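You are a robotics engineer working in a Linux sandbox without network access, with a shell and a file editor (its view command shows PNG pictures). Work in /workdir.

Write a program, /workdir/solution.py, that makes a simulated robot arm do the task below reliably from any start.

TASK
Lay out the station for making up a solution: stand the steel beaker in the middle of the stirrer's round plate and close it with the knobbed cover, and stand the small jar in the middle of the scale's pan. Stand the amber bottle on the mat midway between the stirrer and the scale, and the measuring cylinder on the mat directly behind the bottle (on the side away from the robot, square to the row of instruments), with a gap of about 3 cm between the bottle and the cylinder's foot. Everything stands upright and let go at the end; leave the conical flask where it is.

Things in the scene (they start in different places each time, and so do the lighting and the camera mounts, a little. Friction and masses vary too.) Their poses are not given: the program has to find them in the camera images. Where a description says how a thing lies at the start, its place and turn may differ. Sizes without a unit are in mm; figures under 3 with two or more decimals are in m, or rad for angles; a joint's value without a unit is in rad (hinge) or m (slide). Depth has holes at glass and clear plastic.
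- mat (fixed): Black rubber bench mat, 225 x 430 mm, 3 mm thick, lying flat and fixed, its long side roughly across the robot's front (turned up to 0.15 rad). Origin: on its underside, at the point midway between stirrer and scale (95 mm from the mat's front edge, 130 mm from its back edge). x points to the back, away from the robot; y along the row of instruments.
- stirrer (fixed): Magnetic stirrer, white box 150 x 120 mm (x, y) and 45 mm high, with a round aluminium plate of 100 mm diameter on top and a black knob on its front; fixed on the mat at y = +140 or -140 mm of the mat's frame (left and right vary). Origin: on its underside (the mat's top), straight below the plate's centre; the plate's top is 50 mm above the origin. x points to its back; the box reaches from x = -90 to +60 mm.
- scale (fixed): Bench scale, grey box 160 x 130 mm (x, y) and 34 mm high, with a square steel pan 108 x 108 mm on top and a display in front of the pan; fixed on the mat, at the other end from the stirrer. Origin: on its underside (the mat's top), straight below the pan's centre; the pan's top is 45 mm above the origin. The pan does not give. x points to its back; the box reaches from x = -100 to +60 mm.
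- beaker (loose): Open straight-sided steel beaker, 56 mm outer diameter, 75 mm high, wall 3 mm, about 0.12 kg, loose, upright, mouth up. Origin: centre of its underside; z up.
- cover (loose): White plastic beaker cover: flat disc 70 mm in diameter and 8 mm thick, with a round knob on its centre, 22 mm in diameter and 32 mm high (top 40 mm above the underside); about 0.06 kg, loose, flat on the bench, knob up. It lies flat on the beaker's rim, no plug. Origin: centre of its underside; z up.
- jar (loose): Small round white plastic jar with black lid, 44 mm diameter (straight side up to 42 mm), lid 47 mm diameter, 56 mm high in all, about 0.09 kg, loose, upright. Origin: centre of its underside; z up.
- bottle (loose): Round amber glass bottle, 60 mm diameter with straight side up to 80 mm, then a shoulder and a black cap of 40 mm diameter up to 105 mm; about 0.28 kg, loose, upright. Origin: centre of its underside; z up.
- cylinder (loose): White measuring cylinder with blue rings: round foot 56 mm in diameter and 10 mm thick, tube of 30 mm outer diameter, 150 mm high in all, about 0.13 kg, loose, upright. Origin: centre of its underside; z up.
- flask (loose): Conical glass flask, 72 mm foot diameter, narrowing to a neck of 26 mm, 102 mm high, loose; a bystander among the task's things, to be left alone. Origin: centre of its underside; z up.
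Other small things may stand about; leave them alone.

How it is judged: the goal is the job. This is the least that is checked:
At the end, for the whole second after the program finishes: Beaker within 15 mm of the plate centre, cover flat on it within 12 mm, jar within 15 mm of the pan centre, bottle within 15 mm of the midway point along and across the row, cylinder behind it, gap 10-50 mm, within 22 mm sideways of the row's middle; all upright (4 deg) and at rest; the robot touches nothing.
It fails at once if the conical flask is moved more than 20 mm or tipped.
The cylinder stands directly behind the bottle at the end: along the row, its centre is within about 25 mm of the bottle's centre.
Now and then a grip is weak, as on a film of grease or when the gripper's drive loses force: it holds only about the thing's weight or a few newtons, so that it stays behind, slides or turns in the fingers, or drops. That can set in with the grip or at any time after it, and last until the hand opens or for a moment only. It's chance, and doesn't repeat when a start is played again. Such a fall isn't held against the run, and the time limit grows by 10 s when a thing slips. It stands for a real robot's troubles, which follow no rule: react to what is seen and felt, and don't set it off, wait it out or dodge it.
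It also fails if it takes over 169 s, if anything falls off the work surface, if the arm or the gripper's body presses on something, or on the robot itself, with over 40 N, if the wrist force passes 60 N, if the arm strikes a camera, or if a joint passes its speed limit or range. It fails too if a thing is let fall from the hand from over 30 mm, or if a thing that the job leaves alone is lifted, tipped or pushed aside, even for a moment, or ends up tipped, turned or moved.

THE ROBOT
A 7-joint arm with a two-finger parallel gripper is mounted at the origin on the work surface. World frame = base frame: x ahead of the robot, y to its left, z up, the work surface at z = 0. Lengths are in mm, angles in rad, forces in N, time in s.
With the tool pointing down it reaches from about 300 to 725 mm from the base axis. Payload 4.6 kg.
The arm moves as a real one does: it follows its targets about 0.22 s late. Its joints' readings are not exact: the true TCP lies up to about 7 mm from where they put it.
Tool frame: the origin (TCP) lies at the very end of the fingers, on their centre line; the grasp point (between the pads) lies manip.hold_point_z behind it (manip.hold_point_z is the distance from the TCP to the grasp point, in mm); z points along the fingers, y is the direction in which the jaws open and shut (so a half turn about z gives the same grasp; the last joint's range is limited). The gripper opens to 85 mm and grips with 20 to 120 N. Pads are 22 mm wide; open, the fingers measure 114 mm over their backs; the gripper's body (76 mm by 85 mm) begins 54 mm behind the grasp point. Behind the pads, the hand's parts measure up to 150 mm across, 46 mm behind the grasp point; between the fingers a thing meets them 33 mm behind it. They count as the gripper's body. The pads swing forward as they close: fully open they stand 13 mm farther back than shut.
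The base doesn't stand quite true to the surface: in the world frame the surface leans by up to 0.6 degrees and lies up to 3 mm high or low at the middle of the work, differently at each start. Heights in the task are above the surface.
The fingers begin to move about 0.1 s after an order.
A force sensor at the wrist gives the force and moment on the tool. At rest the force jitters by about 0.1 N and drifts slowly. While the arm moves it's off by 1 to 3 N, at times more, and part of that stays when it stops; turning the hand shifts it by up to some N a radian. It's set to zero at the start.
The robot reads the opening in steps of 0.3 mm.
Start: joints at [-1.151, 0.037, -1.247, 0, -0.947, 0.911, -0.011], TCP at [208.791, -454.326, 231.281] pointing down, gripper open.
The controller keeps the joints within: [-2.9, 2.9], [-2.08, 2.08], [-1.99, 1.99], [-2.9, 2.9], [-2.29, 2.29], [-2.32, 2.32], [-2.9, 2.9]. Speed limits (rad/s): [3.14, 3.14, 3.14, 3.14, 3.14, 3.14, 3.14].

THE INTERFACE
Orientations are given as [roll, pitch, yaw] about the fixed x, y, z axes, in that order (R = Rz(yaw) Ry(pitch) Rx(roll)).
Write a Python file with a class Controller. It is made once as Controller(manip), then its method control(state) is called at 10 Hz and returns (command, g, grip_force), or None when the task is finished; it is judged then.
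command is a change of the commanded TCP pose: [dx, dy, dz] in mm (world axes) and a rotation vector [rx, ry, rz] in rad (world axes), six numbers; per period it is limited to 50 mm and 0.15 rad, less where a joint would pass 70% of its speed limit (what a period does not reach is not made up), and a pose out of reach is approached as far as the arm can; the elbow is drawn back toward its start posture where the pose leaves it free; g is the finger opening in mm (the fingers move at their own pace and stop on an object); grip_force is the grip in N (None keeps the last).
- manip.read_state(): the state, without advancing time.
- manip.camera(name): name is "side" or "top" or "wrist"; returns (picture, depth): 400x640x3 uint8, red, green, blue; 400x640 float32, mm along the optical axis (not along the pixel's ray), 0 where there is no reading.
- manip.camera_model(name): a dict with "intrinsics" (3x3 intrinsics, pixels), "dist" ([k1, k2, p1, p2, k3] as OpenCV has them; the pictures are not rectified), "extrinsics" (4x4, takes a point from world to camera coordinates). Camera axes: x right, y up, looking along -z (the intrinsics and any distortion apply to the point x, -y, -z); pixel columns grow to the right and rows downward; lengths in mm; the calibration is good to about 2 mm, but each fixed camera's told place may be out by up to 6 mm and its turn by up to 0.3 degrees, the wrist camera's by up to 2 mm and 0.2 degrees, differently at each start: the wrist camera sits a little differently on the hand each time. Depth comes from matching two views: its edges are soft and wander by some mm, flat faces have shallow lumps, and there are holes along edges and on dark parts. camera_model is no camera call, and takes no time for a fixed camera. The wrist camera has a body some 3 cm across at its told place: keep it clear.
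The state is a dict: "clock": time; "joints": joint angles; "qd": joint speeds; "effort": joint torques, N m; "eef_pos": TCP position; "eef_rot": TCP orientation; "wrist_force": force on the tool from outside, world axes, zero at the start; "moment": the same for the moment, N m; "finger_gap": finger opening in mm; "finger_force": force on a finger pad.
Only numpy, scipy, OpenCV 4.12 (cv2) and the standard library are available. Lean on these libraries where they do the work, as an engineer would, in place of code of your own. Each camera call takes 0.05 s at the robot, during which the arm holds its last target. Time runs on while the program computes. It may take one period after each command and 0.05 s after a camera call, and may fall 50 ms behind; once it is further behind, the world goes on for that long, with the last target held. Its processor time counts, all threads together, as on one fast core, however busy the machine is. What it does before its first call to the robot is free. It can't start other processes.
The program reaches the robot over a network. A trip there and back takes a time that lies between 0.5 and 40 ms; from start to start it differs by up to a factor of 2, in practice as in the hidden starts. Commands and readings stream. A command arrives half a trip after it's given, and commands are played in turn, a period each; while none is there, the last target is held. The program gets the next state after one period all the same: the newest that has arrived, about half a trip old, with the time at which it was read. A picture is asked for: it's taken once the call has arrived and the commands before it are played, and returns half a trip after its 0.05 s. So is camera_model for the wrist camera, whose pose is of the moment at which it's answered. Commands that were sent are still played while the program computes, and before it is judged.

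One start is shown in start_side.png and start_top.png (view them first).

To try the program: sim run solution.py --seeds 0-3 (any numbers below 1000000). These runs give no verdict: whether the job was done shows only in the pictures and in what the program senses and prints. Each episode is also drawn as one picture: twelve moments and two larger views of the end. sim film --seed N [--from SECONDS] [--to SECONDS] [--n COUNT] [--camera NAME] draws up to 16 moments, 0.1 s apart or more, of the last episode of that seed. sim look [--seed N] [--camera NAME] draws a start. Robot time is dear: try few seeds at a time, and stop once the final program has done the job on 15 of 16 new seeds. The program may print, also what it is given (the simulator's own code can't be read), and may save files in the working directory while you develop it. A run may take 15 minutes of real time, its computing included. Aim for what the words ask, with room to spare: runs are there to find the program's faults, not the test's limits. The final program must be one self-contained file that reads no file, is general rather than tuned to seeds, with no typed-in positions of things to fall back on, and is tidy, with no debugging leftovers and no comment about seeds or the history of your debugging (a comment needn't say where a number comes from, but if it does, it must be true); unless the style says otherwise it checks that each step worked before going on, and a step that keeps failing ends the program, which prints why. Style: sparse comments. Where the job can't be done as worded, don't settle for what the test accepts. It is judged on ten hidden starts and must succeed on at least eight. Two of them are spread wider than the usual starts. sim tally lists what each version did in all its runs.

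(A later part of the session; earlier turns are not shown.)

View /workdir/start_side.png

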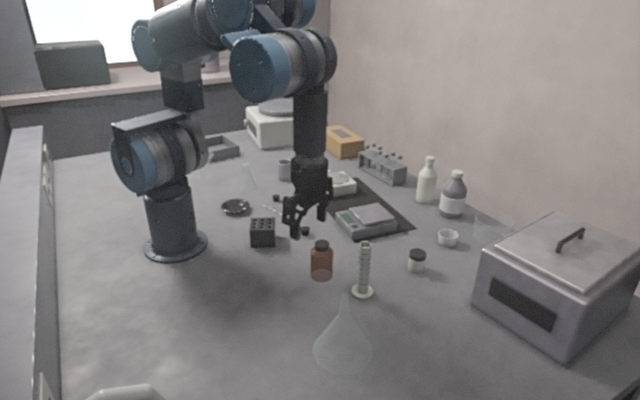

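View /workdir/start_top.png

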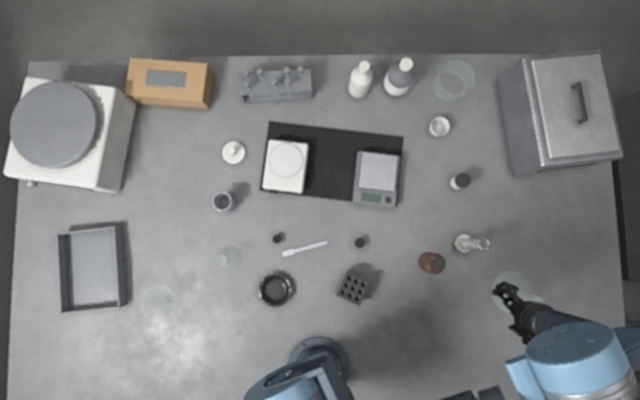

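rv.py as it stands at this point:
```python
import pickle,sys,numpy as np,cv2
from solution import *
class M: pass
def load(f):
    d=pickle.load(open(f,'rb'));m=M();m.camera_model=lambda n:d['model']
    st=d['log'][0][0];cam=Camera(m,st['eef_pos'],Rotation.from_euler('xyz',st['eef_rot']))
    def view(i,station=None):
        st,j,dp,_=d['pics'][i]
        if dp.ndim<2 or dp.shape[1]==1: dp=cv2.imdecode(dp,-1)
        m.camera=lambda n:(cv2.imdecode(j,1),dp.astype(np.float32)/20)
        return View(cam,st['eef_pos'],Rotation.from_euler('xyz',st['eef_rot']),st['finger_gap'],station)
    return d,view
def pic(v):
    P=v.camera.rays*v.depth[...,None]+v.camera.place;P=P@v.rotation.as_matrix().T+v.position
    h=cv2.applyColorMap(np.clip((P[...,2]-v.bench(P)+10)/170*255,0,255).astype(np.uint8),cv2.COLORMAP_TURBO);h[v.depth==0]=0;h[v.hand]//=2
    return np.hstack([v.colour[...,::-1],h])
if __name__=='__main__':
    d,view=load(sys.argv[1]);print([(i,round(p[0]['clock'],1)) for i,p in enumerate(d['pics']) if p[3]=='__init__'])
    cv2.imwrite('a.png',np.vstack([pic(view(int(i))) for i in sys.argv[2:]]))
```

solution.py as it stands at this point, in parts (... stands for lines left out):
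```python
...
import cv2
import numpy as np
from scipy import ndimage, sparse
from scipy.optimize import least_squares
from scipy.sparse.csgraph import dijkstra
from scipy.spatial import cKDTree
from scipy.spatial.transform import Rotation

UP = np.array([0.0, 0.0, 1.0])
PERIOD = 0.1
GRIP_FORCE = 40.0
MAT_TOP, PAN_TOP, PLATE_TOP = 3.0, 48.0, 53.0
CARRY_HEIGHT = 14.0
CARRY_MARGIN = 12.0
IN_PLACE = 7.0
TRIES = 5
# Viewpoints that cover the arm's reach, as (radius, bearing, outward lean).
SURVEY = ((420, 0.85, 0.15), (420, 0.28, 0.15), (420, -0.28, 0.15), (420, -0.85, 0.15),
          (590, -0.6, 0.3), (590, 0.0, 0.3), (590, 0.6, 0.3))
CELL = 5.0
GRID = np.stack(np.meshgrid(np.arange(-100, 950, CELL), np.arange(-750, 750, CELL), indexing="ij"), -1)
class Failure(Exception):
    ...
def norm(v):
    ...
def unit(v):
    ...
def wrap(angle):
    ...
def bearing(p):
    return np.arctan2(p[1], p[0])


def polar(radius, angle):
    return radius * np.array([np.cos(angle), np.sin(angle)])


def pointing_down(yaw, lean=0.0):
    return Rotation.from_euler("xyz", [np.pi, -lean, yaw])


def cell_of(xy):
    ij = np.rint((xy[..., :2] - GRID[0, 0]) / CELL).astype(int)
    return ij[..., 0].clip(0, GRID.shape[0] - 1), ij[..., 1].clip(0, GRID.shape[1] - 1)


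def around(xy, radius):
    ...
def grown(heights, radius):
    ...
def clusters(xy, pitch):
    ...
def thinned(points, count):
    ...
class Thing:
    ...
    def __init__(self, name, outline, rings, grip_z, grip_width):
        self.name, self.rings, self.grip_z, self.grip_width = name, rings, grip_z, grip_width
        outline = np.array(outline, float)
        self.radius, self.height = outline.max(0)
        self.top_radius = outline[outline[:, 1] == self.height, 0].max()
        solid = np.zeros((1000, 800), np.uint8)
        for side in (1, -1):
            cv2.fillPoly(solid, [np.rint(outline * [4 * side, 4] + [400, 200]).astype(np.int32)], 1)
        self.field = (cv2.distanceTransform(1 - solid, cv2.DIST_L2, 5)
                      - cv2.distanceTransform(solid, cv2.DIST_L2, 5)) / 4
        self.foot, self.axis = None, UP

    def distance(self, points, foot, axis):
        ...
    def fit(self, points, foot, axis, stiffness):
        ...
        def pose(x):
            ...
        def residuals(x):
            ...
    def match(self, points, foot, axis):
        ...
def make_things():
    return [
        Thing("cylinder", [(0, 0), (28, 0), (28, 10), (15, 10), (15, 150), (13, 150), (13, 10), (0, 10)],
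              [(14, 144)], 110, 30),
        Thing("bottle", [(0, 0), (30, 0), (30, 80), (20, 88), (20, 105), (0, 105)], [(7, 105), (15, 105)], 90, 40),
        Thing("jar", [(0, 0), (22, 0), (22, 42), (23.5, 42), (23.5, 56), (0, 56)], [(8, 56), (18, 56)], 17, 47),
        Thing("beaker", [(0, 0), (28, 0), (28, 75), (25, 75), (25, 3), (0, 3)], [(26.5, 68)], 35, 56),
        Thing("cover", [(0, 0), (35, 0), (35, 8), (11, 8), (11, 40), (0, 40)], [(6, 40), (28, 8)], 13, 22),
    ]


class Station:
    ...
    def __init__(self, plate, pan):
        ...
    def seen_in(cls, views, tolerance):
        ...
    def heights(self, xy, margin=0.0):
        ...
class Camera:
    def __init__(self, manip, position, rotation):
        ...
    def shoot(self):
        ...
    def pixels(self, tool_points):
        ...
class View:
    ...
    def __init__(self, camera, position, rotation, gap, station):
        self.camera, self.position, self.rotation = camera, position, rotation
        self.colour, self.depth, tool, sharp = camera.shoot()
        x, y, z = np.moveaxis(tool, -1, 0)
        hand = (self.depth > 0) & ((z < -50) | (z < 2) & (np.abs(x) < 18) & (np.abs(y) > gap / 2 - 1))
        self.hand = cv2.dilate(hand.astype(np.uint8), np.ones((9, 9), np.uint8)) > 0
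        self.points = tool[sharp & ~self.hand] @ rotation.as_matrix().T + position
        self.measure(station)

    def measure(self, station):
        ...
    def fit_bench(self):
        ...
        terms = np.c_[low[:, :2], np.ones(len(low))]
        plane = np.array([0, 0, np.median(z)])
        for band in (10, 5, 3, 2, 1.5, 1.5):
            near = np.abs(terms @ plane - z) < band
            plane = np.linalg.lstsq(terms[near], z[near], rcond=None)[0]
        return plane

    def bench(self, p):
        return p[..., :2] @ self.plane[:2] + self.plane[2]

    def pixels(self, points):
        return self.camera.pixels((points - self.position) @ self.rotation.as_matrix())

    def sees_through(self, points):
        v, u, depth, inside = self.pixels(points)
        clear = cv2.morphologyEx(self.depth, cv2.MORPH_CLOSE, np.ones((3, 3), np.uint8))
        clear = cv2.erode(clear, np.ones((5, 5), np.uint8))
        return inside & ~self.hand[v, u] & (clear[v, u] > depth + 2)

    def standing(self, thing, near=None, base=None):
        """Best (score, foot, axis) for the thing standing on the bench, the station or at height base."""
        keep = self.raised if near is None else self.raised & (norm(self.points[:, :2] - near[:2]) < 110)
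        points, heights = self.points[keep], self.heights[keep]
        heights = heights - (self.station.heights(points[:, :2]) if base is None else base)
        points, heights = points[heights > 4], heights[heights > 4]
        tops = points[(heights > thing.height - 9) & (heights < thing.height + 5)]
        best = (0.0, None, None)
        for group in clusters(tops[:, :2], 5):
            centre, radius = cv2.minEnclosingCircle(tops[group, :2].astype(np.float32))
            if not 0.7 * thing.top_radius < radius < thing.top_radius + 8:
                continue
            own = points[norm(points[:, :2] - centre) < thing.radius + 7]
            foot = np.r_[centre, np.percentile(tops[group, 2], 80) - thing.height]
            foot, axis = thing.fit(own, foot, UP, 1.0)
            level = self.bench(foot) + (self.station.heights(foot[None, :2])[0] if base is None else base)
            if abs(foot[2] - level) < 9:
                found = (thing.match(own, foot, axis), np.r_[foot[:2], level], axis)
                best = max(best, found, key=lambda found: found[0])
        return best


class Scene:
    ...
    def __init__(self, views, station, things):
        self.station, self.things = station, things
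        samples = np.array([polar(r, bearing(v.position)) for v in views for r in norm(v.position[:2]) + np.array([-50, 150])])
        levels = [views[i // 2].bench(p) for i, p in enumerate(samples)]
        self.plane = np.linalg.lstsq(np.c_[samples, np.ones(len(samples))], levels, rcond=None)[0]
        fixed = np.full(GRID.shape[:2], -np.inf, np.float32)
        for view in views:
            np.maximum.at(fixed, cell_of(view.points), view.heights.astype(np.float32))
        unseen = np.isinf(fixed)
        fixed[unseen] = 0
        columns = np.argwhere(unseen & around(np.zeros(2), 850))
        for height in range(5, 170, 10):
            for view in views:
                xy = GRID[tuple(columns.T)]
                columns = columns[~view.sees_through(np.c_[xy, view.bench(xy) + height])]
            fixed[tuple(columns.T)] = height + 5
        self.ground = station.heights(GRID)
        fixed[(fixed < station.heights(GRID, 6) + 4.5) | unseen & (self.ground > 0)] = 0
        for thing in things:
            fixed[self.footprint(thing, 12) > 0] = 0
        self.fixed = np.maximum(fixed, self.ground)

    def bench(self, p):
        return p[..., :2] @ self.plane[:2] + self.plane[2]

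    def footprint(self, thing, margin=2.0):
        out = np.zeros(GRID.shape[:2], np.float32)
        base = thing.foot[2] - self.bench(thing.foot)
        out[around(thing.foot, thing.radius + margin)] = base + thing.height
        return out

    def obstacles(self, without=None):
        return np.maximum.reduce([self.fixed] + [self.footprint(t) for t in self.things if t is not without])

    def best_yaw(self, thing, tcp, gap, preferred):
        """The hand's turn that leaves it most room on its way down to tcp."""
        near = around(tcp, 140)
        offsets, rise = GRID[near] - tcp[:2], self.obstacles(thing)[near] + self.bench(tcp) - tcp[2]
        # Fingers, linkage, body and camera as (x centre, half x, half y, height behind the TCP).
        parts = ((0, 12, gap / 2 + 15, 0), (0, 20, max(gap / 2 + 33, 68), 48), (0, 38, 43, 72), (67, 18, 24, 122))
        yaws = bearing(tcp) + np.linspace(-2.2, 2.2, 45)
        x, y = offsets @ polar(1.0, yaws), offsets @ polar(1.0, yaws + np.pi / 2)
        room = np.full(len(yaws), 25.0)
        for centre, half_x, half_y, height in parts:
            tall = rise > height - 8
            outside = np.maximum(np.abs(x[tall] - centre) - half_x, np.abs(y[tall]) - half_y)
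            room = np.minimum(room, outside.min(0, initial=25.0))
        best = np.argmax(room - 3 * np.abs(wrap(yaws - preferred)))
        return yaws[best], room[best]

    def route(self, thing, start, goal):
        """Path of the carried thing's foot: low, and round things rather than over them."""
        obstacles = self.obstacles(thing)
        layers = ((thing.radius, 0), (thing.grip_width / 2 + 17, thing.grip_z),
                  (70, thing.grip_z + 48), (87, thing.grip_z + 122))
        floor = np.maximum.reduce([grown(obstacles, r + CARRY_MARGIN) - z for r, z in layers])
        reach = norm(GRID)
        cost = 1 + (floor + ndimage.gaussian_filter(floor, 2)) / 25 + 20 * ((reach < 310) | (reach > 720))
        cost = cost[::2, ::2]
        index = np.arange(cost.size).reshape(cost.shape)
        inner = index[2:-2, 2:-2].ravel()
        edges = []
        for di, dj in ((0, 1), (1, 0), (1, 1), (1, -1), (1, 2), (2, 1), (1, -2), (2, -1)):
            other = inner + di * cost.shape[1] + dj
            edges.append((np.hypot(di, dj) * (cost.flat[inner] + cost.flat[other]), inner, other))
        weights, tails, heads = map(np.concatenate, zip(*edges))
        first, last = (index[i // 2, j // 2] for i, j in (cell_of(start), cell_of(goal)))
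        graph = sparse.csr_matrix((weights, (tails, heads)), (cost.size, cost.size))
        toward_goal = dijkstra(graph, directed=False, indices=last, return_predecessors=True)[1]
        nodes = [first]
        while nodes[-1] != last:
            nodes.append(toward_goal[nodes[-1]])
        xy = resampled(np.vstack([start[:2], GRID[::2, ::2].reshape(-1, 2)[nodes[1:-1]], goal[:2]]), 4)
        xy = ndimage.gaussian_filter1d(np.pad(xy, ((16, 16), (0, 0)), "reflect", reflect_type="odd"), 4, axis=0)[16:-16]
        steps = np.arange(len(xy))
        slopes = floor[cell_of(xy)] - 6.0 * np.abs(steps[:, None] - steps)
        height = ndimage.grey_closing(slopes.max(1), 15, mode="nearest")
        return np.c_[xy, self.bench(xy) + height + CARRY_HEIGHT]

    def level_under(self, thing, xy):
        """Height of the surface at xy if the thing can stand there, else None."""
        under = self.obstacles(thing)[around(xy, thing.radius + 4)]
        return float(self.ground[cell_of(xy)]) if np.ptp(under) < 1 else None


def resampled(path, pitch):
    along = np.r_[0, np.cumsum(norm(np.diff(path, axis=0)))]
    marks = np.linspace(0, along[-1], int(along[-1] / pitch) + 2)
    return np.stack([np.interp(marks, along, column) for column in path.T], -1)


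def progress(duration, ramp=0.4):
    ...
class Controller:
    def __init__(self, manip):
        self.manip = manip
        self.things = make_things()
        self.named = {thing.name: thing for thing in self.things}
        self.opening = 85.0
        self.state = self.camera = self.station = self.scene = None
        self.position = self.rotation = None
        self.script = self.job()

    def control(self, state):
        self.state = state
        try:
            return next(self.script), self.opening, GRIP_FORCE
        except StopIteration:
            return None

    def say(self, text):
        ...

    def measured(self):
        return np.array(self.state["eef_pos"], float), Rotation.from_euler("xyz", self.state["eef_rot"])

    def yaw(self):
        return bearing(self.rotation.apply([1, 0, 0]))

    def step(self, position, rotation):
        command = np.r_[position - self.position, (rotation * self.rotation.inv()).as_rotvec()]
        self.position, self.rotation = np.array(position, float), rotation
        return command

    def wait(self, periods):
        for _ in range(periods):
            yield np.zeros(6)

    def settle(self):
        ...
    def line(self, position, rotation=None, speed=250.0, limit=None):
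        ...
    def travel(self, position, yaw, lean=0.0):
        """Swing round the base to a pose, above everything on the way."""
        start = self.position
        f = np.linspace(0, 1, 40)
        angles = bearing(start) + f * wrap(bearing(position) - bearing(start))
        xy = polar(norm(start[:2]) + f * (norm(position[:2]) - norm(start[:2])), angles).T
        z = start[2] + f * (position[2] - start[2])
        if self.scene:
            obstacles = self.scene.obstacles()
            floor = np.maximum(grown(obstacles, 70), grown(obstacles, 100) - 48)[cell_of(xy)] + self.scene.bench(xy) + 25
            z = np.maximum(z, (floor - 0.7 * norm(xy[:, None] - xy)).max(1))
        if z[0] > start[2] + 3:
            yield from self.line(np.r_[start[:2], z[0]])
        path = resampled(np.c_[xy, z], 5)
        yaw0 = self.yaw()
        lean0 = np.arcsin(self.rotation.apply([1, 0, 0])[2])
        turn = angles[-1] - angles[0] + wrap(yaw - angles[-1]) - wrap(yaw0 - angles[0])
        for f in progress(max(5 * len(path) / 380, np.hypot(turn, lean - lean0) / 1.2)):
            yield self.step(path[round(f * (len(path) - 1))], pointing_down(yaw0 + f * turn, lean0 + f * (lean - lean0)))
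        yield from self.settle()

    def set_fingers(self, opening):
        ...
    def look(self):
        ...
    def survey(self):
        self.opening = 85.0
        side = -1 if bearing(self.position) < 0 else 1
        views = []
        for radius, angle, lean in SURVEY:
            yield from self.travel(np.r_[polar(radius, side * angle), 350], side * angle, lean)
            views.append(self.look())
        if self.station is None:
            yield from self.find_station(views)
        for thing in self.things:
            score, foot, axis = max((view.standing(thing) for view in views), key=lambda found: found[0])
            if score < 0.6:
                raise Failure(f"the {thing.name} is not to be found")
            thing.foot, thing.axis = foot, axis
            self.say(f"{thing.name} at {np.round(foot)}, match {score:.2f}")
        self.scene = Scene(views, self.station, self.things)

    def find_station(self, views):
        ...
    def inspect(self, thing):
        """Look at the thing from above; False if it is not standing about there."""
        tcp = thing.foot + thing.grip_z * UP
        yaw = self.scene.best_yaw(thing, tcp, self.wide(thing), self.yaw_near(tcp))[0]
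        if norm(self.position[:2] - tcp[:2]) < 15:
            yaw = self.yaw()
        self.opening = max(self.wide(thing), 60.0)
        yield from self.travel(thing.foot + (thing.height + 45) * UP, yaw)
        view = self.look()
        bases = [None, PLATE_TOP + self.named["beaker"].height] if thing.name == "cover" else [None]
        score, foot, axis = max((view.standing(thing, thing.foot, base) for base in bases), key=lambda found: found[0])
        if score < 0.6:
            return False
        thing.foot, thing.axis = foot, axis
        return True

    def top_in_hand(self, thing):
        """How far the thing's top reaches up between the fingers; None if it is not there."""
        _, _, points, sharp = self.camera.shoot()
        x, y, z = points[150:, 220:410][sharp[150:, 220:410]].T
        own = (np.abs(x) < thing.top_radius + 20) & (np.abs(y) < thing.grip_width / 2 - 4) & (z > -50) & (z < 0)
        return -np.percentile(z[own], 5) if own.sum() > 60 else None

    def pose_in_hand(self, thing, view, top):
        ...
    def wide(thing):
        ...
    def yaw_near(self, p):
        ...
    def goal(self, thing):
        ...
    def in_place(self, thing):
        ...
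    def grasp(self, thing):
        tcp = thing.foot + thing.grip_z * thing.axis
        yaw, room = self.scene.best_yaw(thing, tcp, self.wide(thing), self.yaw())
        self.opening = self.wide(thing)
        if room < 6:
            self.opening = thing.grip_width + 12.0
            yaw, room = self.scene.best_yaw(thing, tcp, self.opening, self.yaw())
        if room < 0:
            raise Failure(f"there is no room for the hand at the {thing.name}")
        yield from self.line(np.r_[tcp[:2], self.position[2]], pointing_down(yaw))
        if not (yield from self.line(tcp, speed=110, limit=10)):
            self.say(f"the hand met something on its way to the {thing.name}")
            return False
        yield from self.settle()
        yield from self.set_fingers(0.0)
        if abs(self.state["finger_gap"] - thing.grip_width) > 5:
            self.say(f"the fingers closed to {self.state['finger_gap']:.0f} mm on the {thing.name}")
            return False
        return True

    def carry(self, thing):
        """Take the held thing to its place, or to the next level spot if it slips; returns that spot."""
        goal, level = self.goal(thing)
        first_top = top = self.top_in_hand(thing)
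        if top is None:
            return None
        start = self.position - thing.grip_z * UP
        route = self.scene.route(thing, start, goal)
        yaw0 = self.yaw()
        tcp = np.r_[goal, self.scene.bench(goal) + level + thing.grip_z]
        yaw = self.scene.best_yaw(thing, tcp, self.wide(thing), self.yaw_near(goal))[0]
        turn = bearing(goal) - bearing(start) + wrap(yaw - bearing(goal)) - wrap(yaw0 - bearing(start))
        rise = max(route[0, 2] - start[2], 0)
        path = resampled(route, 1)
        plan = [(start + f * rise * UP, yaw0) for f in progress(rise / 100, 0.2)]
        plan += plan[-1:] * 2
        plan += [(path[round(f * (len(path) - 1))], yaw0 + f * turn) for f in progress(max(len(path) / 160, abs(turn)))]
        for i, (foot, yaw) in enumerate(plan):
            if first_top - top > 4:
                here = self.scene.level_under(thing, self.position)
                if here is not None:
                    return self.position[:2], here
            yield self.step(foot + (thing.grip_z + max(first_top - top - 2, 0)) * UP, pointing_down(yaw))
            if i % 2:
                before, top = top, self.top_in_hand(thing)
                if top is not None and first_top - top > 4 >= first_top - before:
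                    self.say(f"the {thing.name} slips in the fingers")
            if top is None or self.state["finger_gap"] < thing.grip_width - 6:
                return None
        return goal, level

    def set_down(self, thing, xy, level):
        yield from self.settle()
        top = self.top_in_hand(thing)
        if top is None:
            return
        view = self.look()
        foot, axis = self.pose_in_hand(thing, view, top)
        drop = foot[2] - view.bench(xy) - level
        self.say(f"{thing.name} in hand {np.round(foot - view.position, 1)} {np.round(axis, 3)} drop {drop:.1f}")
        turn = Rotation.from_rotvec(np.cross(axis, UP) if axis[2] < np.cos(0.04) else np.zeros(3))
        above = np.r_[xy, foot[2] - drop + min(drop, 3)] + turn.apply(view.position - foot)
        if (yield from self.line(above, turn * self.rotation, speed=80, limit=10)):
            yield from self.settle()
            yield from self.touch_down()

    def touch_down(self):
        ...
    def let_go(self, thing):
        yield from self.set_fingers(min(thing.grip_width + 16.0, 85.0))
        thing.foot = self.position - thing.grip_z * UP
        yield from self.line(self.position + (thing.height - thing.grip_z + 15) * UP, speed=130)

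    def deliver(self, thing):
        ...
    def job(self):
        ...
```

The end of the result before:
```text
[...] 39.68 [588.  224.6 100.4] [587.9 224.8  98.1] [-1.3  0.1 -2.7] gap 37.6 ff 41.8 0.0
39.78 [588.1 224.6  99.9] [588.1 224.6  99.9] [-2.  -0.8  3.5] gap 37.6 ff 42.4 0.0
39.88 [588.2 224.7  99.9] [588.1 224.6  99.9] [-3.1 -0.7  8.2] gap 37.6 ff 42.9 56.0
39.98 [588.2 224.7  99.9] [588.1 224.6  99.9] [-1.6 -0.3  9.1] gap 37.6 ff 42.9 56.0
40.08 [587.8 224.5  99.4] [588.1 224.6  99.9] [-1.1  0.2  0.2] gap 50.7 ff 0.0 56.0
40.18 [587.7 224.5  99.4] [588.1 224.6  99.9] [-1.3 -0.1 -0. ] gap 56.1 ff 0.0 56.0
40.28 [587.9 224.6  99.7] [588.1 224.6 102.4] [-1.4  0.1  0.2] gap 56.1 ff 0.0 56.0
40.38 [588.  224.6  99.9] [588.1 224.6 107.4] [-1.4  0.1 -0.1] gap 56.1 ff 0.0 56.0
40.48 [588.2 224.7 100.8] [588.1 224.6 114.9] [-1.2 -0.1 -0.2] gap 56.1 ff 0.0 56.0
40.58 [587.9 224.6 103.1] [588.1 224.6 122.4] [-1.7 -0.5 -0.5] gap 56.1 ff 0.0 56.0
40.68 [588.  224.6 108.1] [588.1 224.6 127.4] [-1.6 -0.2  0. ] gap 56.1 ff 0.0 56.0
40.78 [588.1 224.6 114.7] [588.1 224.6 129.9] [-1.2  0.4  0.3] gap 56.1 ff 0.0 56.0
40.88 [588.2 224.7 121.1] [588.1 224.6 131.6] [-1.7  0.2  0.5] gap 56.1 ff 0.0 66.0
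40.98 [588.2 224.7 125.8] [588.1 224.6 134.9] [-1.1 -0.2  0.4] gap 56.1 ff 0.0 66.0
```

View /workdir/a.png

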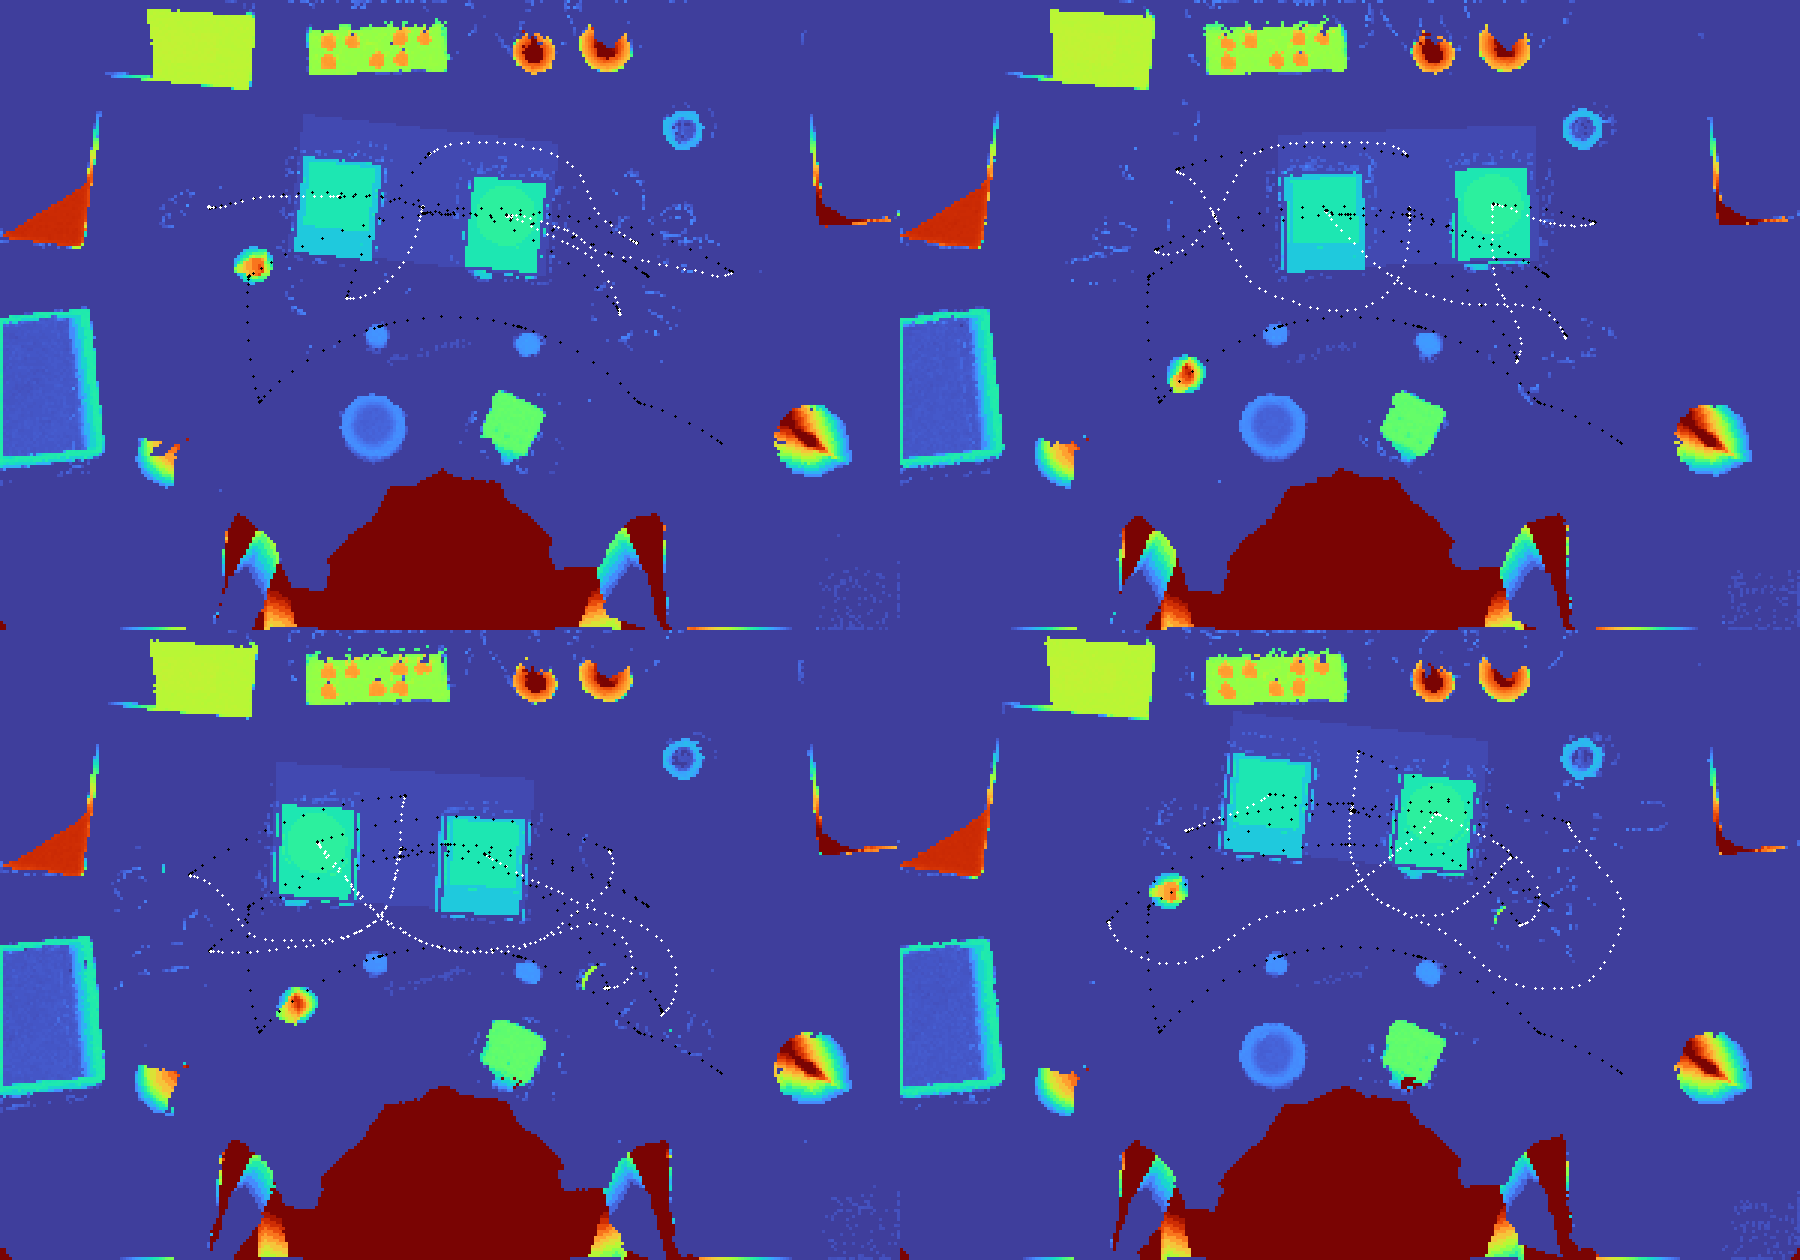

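```bash
cd /workdir; python3 - <<'E'
s=open('solution.py').read()
def between(a,b,new):
    global s
    i=s.index(a); j=s.index(b,i); s=s[:i]+new+s[j:]
def rep(a,b):
    global s
    assert a in s,a
    s=s.replace(a,b)
rep("GRIP_FORCE = 40.0\n","CARRY_GRIP, LANDING_GRIP = 35.0, 20.0\n")
rep("[(7, 105), (15, 105)], 90, 40)","[(7, 105), (15, 105)], 58, 60)")
rep('''        solid = np.zeros((1000''','''        self.shoulder = outline[outline[:, 0] == self.radius, 1].max()
        solid = np.zeros((1000''')
rep("((z < -50) | (z < 2) & (np.abs(x) < 18) & (np.abs(y) > gap / 2 - 1))","((z < -55) | (z < 2) & (np.abs(x) < 18) & (np.abs(y) > gap / 2 - 1))")
rep("(z > -50) & (z < 0)","(z > -55) & (z < 0)")
rep("(np.abs(y) < thing.grip_width / 2 - 4)","(np.abs(y) < min(thing.top_radius, 24) - 4)")
between("    def sees_through(","    def standing(",'''    def sees_through(self, points):
        v, u, depth, inside = self.pixels(points)
        clear = cv2.morphologyEx(self.depth, cv2.MORPH_CLOSE, np.ones((3, 3), np.uint8))
        clear = cv2.erode(clear, np.ones((5, 5), np.uint8))
        return inside & ~self.hand[v, u] & (clear[v, u] > depth + 2)

    def glass(self, heights):
        """Points at the given heights on the rays that have no depth."""
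        holes = cv2.morphologyEx(((self.depth == 0) & ~self.hand).astype(np.uint8), cv2.MORPH_OPEN, np.ones((9, 9), np.uint8))
        rays = self.rotation.apply(self.camera.rays[::2, ::2][holes[::2, ::2] > 0].astype(float))
        eye = self.position + self.rotation.apply(self.camera.place)
        points = eye + rays * ((self.bench(eye) + heights[:, None] - eye[2]) / rays[:, 2])[..., None]
        return points.reshape(-1, 3)

''')
between("        fixed = np.full(GRID","    def bench(self, p):\n        return p[..., :2] @ self.plane[:2] + self.plane[2]\n\n    def footprint",'''        self.ground = station.heights(GRID)
        solid, unseen = self.solids(views)
        fixed = np.maximum(solid, self.hidden(views, unseen & (self.ground == 0)))
        for thing in things:
            fixed[around(thing.foot, thing.radius + 14)] = 0
        self.fixed = np.maximum(fixed, self.ground)

    def solids(self, views):
        points = np.vstack([np.c_[view.points[:, :2], view.heights] for view in views])
        shape = self.ground.shape
        cells = np.ravel_multi_index(cell_of(points), shape)
        above = points[:, 2] - self.station.heights(GRID, 7).flat[cells]
        count = np.bincount(cells, minlength=self.ground.size)
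        tallest = np.zeros(self.ground.size)
        np.maximum.at(tallest, cells, points[:, 2])
        real = np.bincount(cells, above > 1.8, self.ground.size) > 0.4 * count
        real = ndimage.binary_opening(real.reshape(shape), np.ones((2, 2)))
        return np.where(real, np.maximum(tallest.reshape(shape), 8), 0).astype(np.float32), count.reshape(shape) == 0

    def hidden(self, views, unseen):
        heights = np.arange(5, 170, 10)
        xy = GRID[unseen & around(np.zeros(2), 850)]
        points = np.vstack([np.c_[xy, self.bench(xy) + h] for h in heights] + [view.glass(heights) for view in views])
        points = points[norm(points[:, :2]) < 850]
        for view in views:
            points = points[~view.sees_through(points)]
        out = np.zeros(self.ground.shape, np.float32)
        np.maximum.at(out, cell_of(points), (points[:, 2] - self.bench(points) + 5).astype(np.float32))
        out[out < self.station.heights(GRID, 7) + 25] = 0
        return out

''')
between("    def footprint(","        reach = norm(GRID)",'''    def obstacles(self, without=None):
        out = self.fixed.copy()
        for thing in self.things:
            if thing is not without:
                base = thing.foot[2] - self.bench(thing.foot)
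                for radius, height in ((thing.radius, thing.shoulder), (thing.top_radius, thing.height)):
                    out = np.maximum(out, np.float32(base + height) * around(thing.foot, radius + 3))
        return out

    def best_yaw(self, thing, tcp, gap, preferred):
        """The hand's turn that leaves it most room on its way down to tcp, and that room."""
        near = around(tcp, 140)
        offsets, rise = GRID[near] - tcp[:2], self.obstacles(thing)[near] + self.bench(tcp) - tcp[2]
        yaws = bearing(tcp) + np.linspace(-2.2, 2.2, 45)
        room = np.full(len(yaws), 25.0)
        for distance, height in hand_distances(offsets, yaws, gap):
            room = np.minimum(room, distance[rise > height - 8].min(0, initial=25.0))
        best = np.argmax(room - 3 * np.abs(wrap(yaws - preferred)))
        return yaws[best], room[best]

    def floor_along(self, thing, xy, yaws, gap, margin):
        """Lowest height of the held thing's foot at each point of a path."""
        offsets = CELL * np.mgrid[-22:23, -22:23].reshape(2, -1).T
        heights = self.obstacles(thing)[cell_of(xy + offsets[:, None])]
        floor = heights[norm(offsets) < thing.radius + margin].max(0)
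        for distance, height in hand_distances(offsets, yaws, gap):
            floor = np.maximum(floor, np.where(distance < margin, heights, 0).max(0) - height - thing.grip_z)
        return floor

    def route(self, thing, start, goal):
        """Ground track for a carried thing: round things rather than over them."""
        obstacles = self.obstacles(thing)
        layers = ((thing.radius, 0), (thing.grip_width / 2 + 17, thing.grip_z),
                  (70, thing.grip_z + 48), (87, thing.grip_z + 122))
        floor = np.maximum.reduce([grown(obstacles, r + CARRY_MARGIN) - z for r, z in layers])
''')
rep("(reach < 310)","(reach < 340)")
between("        xy = ndimage.gaussian_filter1d","def resampled(",'''        xy = np.pad(xy, ((16, 16), (0, 0)), "reflect", reflect_type="odd")
        return ndimage.gaussian_filter1d(xy, 4, axis=0)[16:-16]

    def carry_path(self, thing, start, first_yaw, goal, last_yaw):
        """Rows of foot position, yaw, and the level at which the thing could be stood there (else nan)."""
        xy = self.route(thing, start, goal)
        steps = np.arange(len(xy))
        yaws = first_yaw + (last_yaw - first_yaw) * np.clip(1.25 * steps / steps[-1], 0, 1)
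        floor = self.floor_along(thing, xy, yaws, thing.grip_width, CARRY_MARGIN)
        height = ndimage.grey_closing((floor - 8.0 * np.abs(steps[:, None] - steps)).max(1), 15, mode="nearest")
        lowest = -grown(-self.ground, thing.radius)[cell_of(xy)]
        level = self.floor_along(thing, xy, yaws, thing.grip_width + 16, 5)
        return np.c_[xy, self.bench(xy) + height + CARRY_HEIGHT, yaws, np.where(level - lowest < 4, level, np.nan)]


def hand_distances(offsets, yaws, gap):
    """For fingers, linkage, body and camera: distances in plan from offsets, and height behind the TCP."""
    x, y = offsets @ polar(1.0, yaws), offsets @ polar(1.0, yaws + np.pi / 2)
    for centre, half_x, half_y, height in ((0, 12, gap / 2 + 15, 0), (0, 20, max(gap / 2 + 33, 68), 48),
                                           (0, 38, 43, 72), (67, 18, 24, 122)):
        yield np.maximum(np.abs(x - centre) - half_x, np.abs(y) - half_y), height


''')
rep("self.opening = 85.0\n        self.state","self.opening, self.grip = 85.0, CARRY_GRIP\n        self.state")
rep("self.opening, GRIP_FORCE","self.opening, self.grip")
rep('''    def step(self, position, rotation):
''','''    def step(self, position, rotation):
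        wrist = position - rotation.apply(HAND_LENGTH * UP) - SHOULDER_HEIGHT * UP
        excess = norm(wrist[:2]) - np.sqrt(ARM_LENGTH ** 2 - wrist[2] ** 2)
        position = position - max(excess, 0) * np.r_[unit(wrist[:2]), 0]
''')
rep("MAT_TOP, PAN_TOP, PLATE_TOP =","SHOULDER_HEIGHT, ARM_LENGTH, HAND_LENGTH = 295.0, 806.0, 368.0\nMAT_TOP, PAN_TOP, PLATE_TOP =")
between("        lean0 = np.arcsin","        yield from self.settle()\n\n    def set_fingers",'''        tilt0, tilt = (pointing_down(yaw0).inv() * self.rotation).as_rotvec(), np.array([0, lean, 0])
        turn = turn_between(start, yaw0, position, yaw)
        for f in progress(max(5 * len(path) / 380, np.hypot(turn, norm(tilt - tilt0)) / 1.2)):
            rotation = pointing_down(yaw0 + f * turn) * Rotation.from_rotvec(tilt0 + f * (tilt - tilt0))
            yield self.step(path[round(f * (len(path) - 1))], rotation)
''')
between("def pointing_down(","def cell_of(",'''def pointing_down(yaw):
    return Rotation.from_euler("xyz", [np.pi, 0, yaw])


def turn_between(start, first_yaw, goal, last_yaw):
    """Change of yaw that keeps the last joint inside its range."""
    return bearing(goal) - bearing(start) + wrap(last_yaw - bearing(goal)) - wrap(first_yaw - bearing(start))


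''')
rep("        yield from self.set_fingers(0.0)\n","        self.grip = CARRY_GRIP\n        yield from self.set_fingers(0.0)\n")
between("    def carry(","        view = self.look()\n        foot, axis = self.pose_in",'''    def holding(self, thing):
        return self.state["finger_gap"] > 2 * thing.top_radius - 6

    def carry(self, thing):
        """Take the held thing to its place, or to the next level spot if it slips; returns that spot."""
        goal, level = self.goal(thing)
        first_top = top = self.top_in_hand(thing) or thing.height - thing.grip_z
        start, yaw0 = self.position - thing.grip_z * UP, self.yaw()
        tcp = np.r_[goal, self.scene.bench(goal) + level + thing.grip_z]
        yaw = self.scene.best_yaw(thing, tcp, self.wide(thing), self.yaw_near(goal))[0]
        path = self.scene.carry_path(thing, start, yaw0, goal, yaw0 + turn_between(start, yaw0, goal, yaw))
        rise = max(path[0, 2] - start[2], 0)
        plan = [np.r_[start + f * rise * UP, yaw0, start[2] - self.scene.bench(start)] for f in progress(rise / 100, 0.2)]
        plan += plan[-1:] * 2
        seconds = np.r_[0, np.cumsum(np.maximum(norm(np.diff(path[:, :3], axis=0)) / 160, np.abs(np.diff(path[:, 3]))))]
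        plan += [[np.interp(f * seconds[-1], seconds, column) for column in path.T] for f in progress(seconds[-1])]
        slipping = False
        for i, (x, y, z, yaw, here) in enumerate(plan):
            yield self.step(np.array([x, y, z + thing.grip_z + max(first_top - top - 2, 0)]), pointing_down(yaw))
            if i % 2:
                top = self.top_in_hand(thing) or top
            if not self.holding(thing):
                return None
            if not slipping and (first_top - top > 3 or self.state["finger_force"] < CARRY_GRIP / 3):
                slipping = True
                self.say(f"the grip on the {thing.name} is weak")
            if slipping and not np.isnan(here):
                goal, level = np.array([x, y]), here
                break
        yield from self.lower(thing, self.scene.bench(goal) + level + 12, top)
        return goal, level

    def lower(self, thing, foot_z, top):
        self.grip = LANDING_GRIP
        while self.holding(thing):
            left = self.position[2] + top - thing.height - foot_z
            if left < 6:
                break
            yield self.step(self.position - min(left, 18) * UP, self.rotation)
            top = self.top_in_hand(thing) or top

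    def set_down(self, thing, xy, level):
        yield from self.settle()
        top = self.top_in_hand(thing)
        if top is None or not self.holding(thing):
            return
''')
rep("foot[2] - drop + min(drop, 3)]","foot[2] - drop + np.clip(drop, 0, 2.5)]")
rep("        yield from self.set_fingers(min(thing.grip_width + 16.0, 85.0))\n","        yield from self.set_fingers(max(thing.grip_width + 16.0, self.state[\"finger_gap\"]))\n")
open('solution.py','w').write(s)
E
cat > off2.py <<'E'
import sys,time
from rv import *
out=[]
for f in sys.argv[1:]:
    d,view=load(f);V=[view(i) for i in range(8)]
    st=Station.seen_in(V[-1:],9);print(st.plate,st.pan,norm(st.plate-st.pan))
    for v in V:v.measure(st)
    T=make_things()
    for t in T:
        r=[v.standing(t) for v in V];print(t.name,[round(float(a[0]),2) for a in r]);_,t.foot,t.axis=max(r,key=lambda a:a[0])
    t0=time.time();sc=Scene(V,st,T);print('t',time.time()-t0)
    out.append(cv2.resize(cv2.applyColorMap(np.clip((sc.fixed+10)/170*255,0,255).astype(np.uint8),cv2.COLORMAP_TURBO),None,fx=3,fy=3,interpolation=0)[::-1,::-1])
cv2.imwrite('a.png',np.vstack([np.hstack(out[i:i+2]) for i in range(0,len(out),2)]))
E
python3 off2.py data/r*
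```

View /workdir/a.png

```text
[587.82308527 -96.13075214] [619.78302002 182.23296928] 280.1924317903205
cylinder [0.99, 0.99, 0.0, 0.0, 0.0, 0.98, 0.77, 0.0]
bottle [0.04, 0.99, 1.0, 0.99, 0.78, 0.0, 0.0, 1.0]
jar [0.12, 0.13, 0.75, 0.25, 0.99, 1.0, 0.11, 0.99]
beaker [0.99, 0.93, 0.99, 0.0, 0.0, 0.0, 0.86, 0.99]
cover [0.99, 0.96, 0.25, 0.0, 0.16, 0.85, 0.99, 0.37]
t 0.4004933834075928
[ 605.89455772 -239.6938152 ] [596.32714844  38.95279312] 278.81080978220444
cylinder [0.0, 0.0, 0.99, 0.99, 0.0, 0.98, 0.0, 0.0]
bottle [0.0, 0.0, 0.0, 1.0, 1.0, 0.99, 0.0, 0.0]
jar [0.99, 1.0, 0.98, 0.0, 0.0, 0.0, 0.99, 0.0]
beaker [0.74, 0.93, 0.67, 0.0, 0.0, 0.49, 0.62, 0.0]
cover [0.98, 0.99, 0.21, 0.2, 0.0, 0.95, 0.99, 0.93]
t 0.34948301315307617
[592.54696851 218.47051316] [574.29681396 -59.02157974] 278.0915852087418
cylinder [0.0, 0.0, 0.99, 0.99, 0.98, 0.0, 0.0, 0.0]
bottle [0.0, 0.0, 1.0, 0.0, 1.0, 0.99, 0.0, 0.99]
jar [0.97, 1.0, 0.52, 0.0, 0.25, 0.0, 0.87, 0.98]
beaker [0.87, 0.87, 0.62, 0.0, 0.0, 0.74, 0.37, 0.55]
cover [0.99, 0.98, 0.96, 0.27, 0.67, 0.99, 0.99, 0.93]
t 0.3004326820373535
[ 642.06346499 -144.94988343] [673.81604004 131.89005661] 278.6549450927942
cylinder [0.0, 0.0, 0.0, 0.0, 0.0, 0.98, 0.92, 0.0]
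bottle [1.0, 1.0, 0.99, 0.0, 0.27, 1.0, 1.0, 0.99]
jar [0.0, 1.0, 1.0, 1.0, 0.98, 0.99, 0.15, 1.0]
beaker [0.99, 0.93, 0.98, 0.54, 0.0, 0.0, 0.81, 0.68]
cover [0.42, 0.96, 0.98, 0.99, 0.99, 0.25, 0.14, 0.3]
t 0.31362438201904297
```

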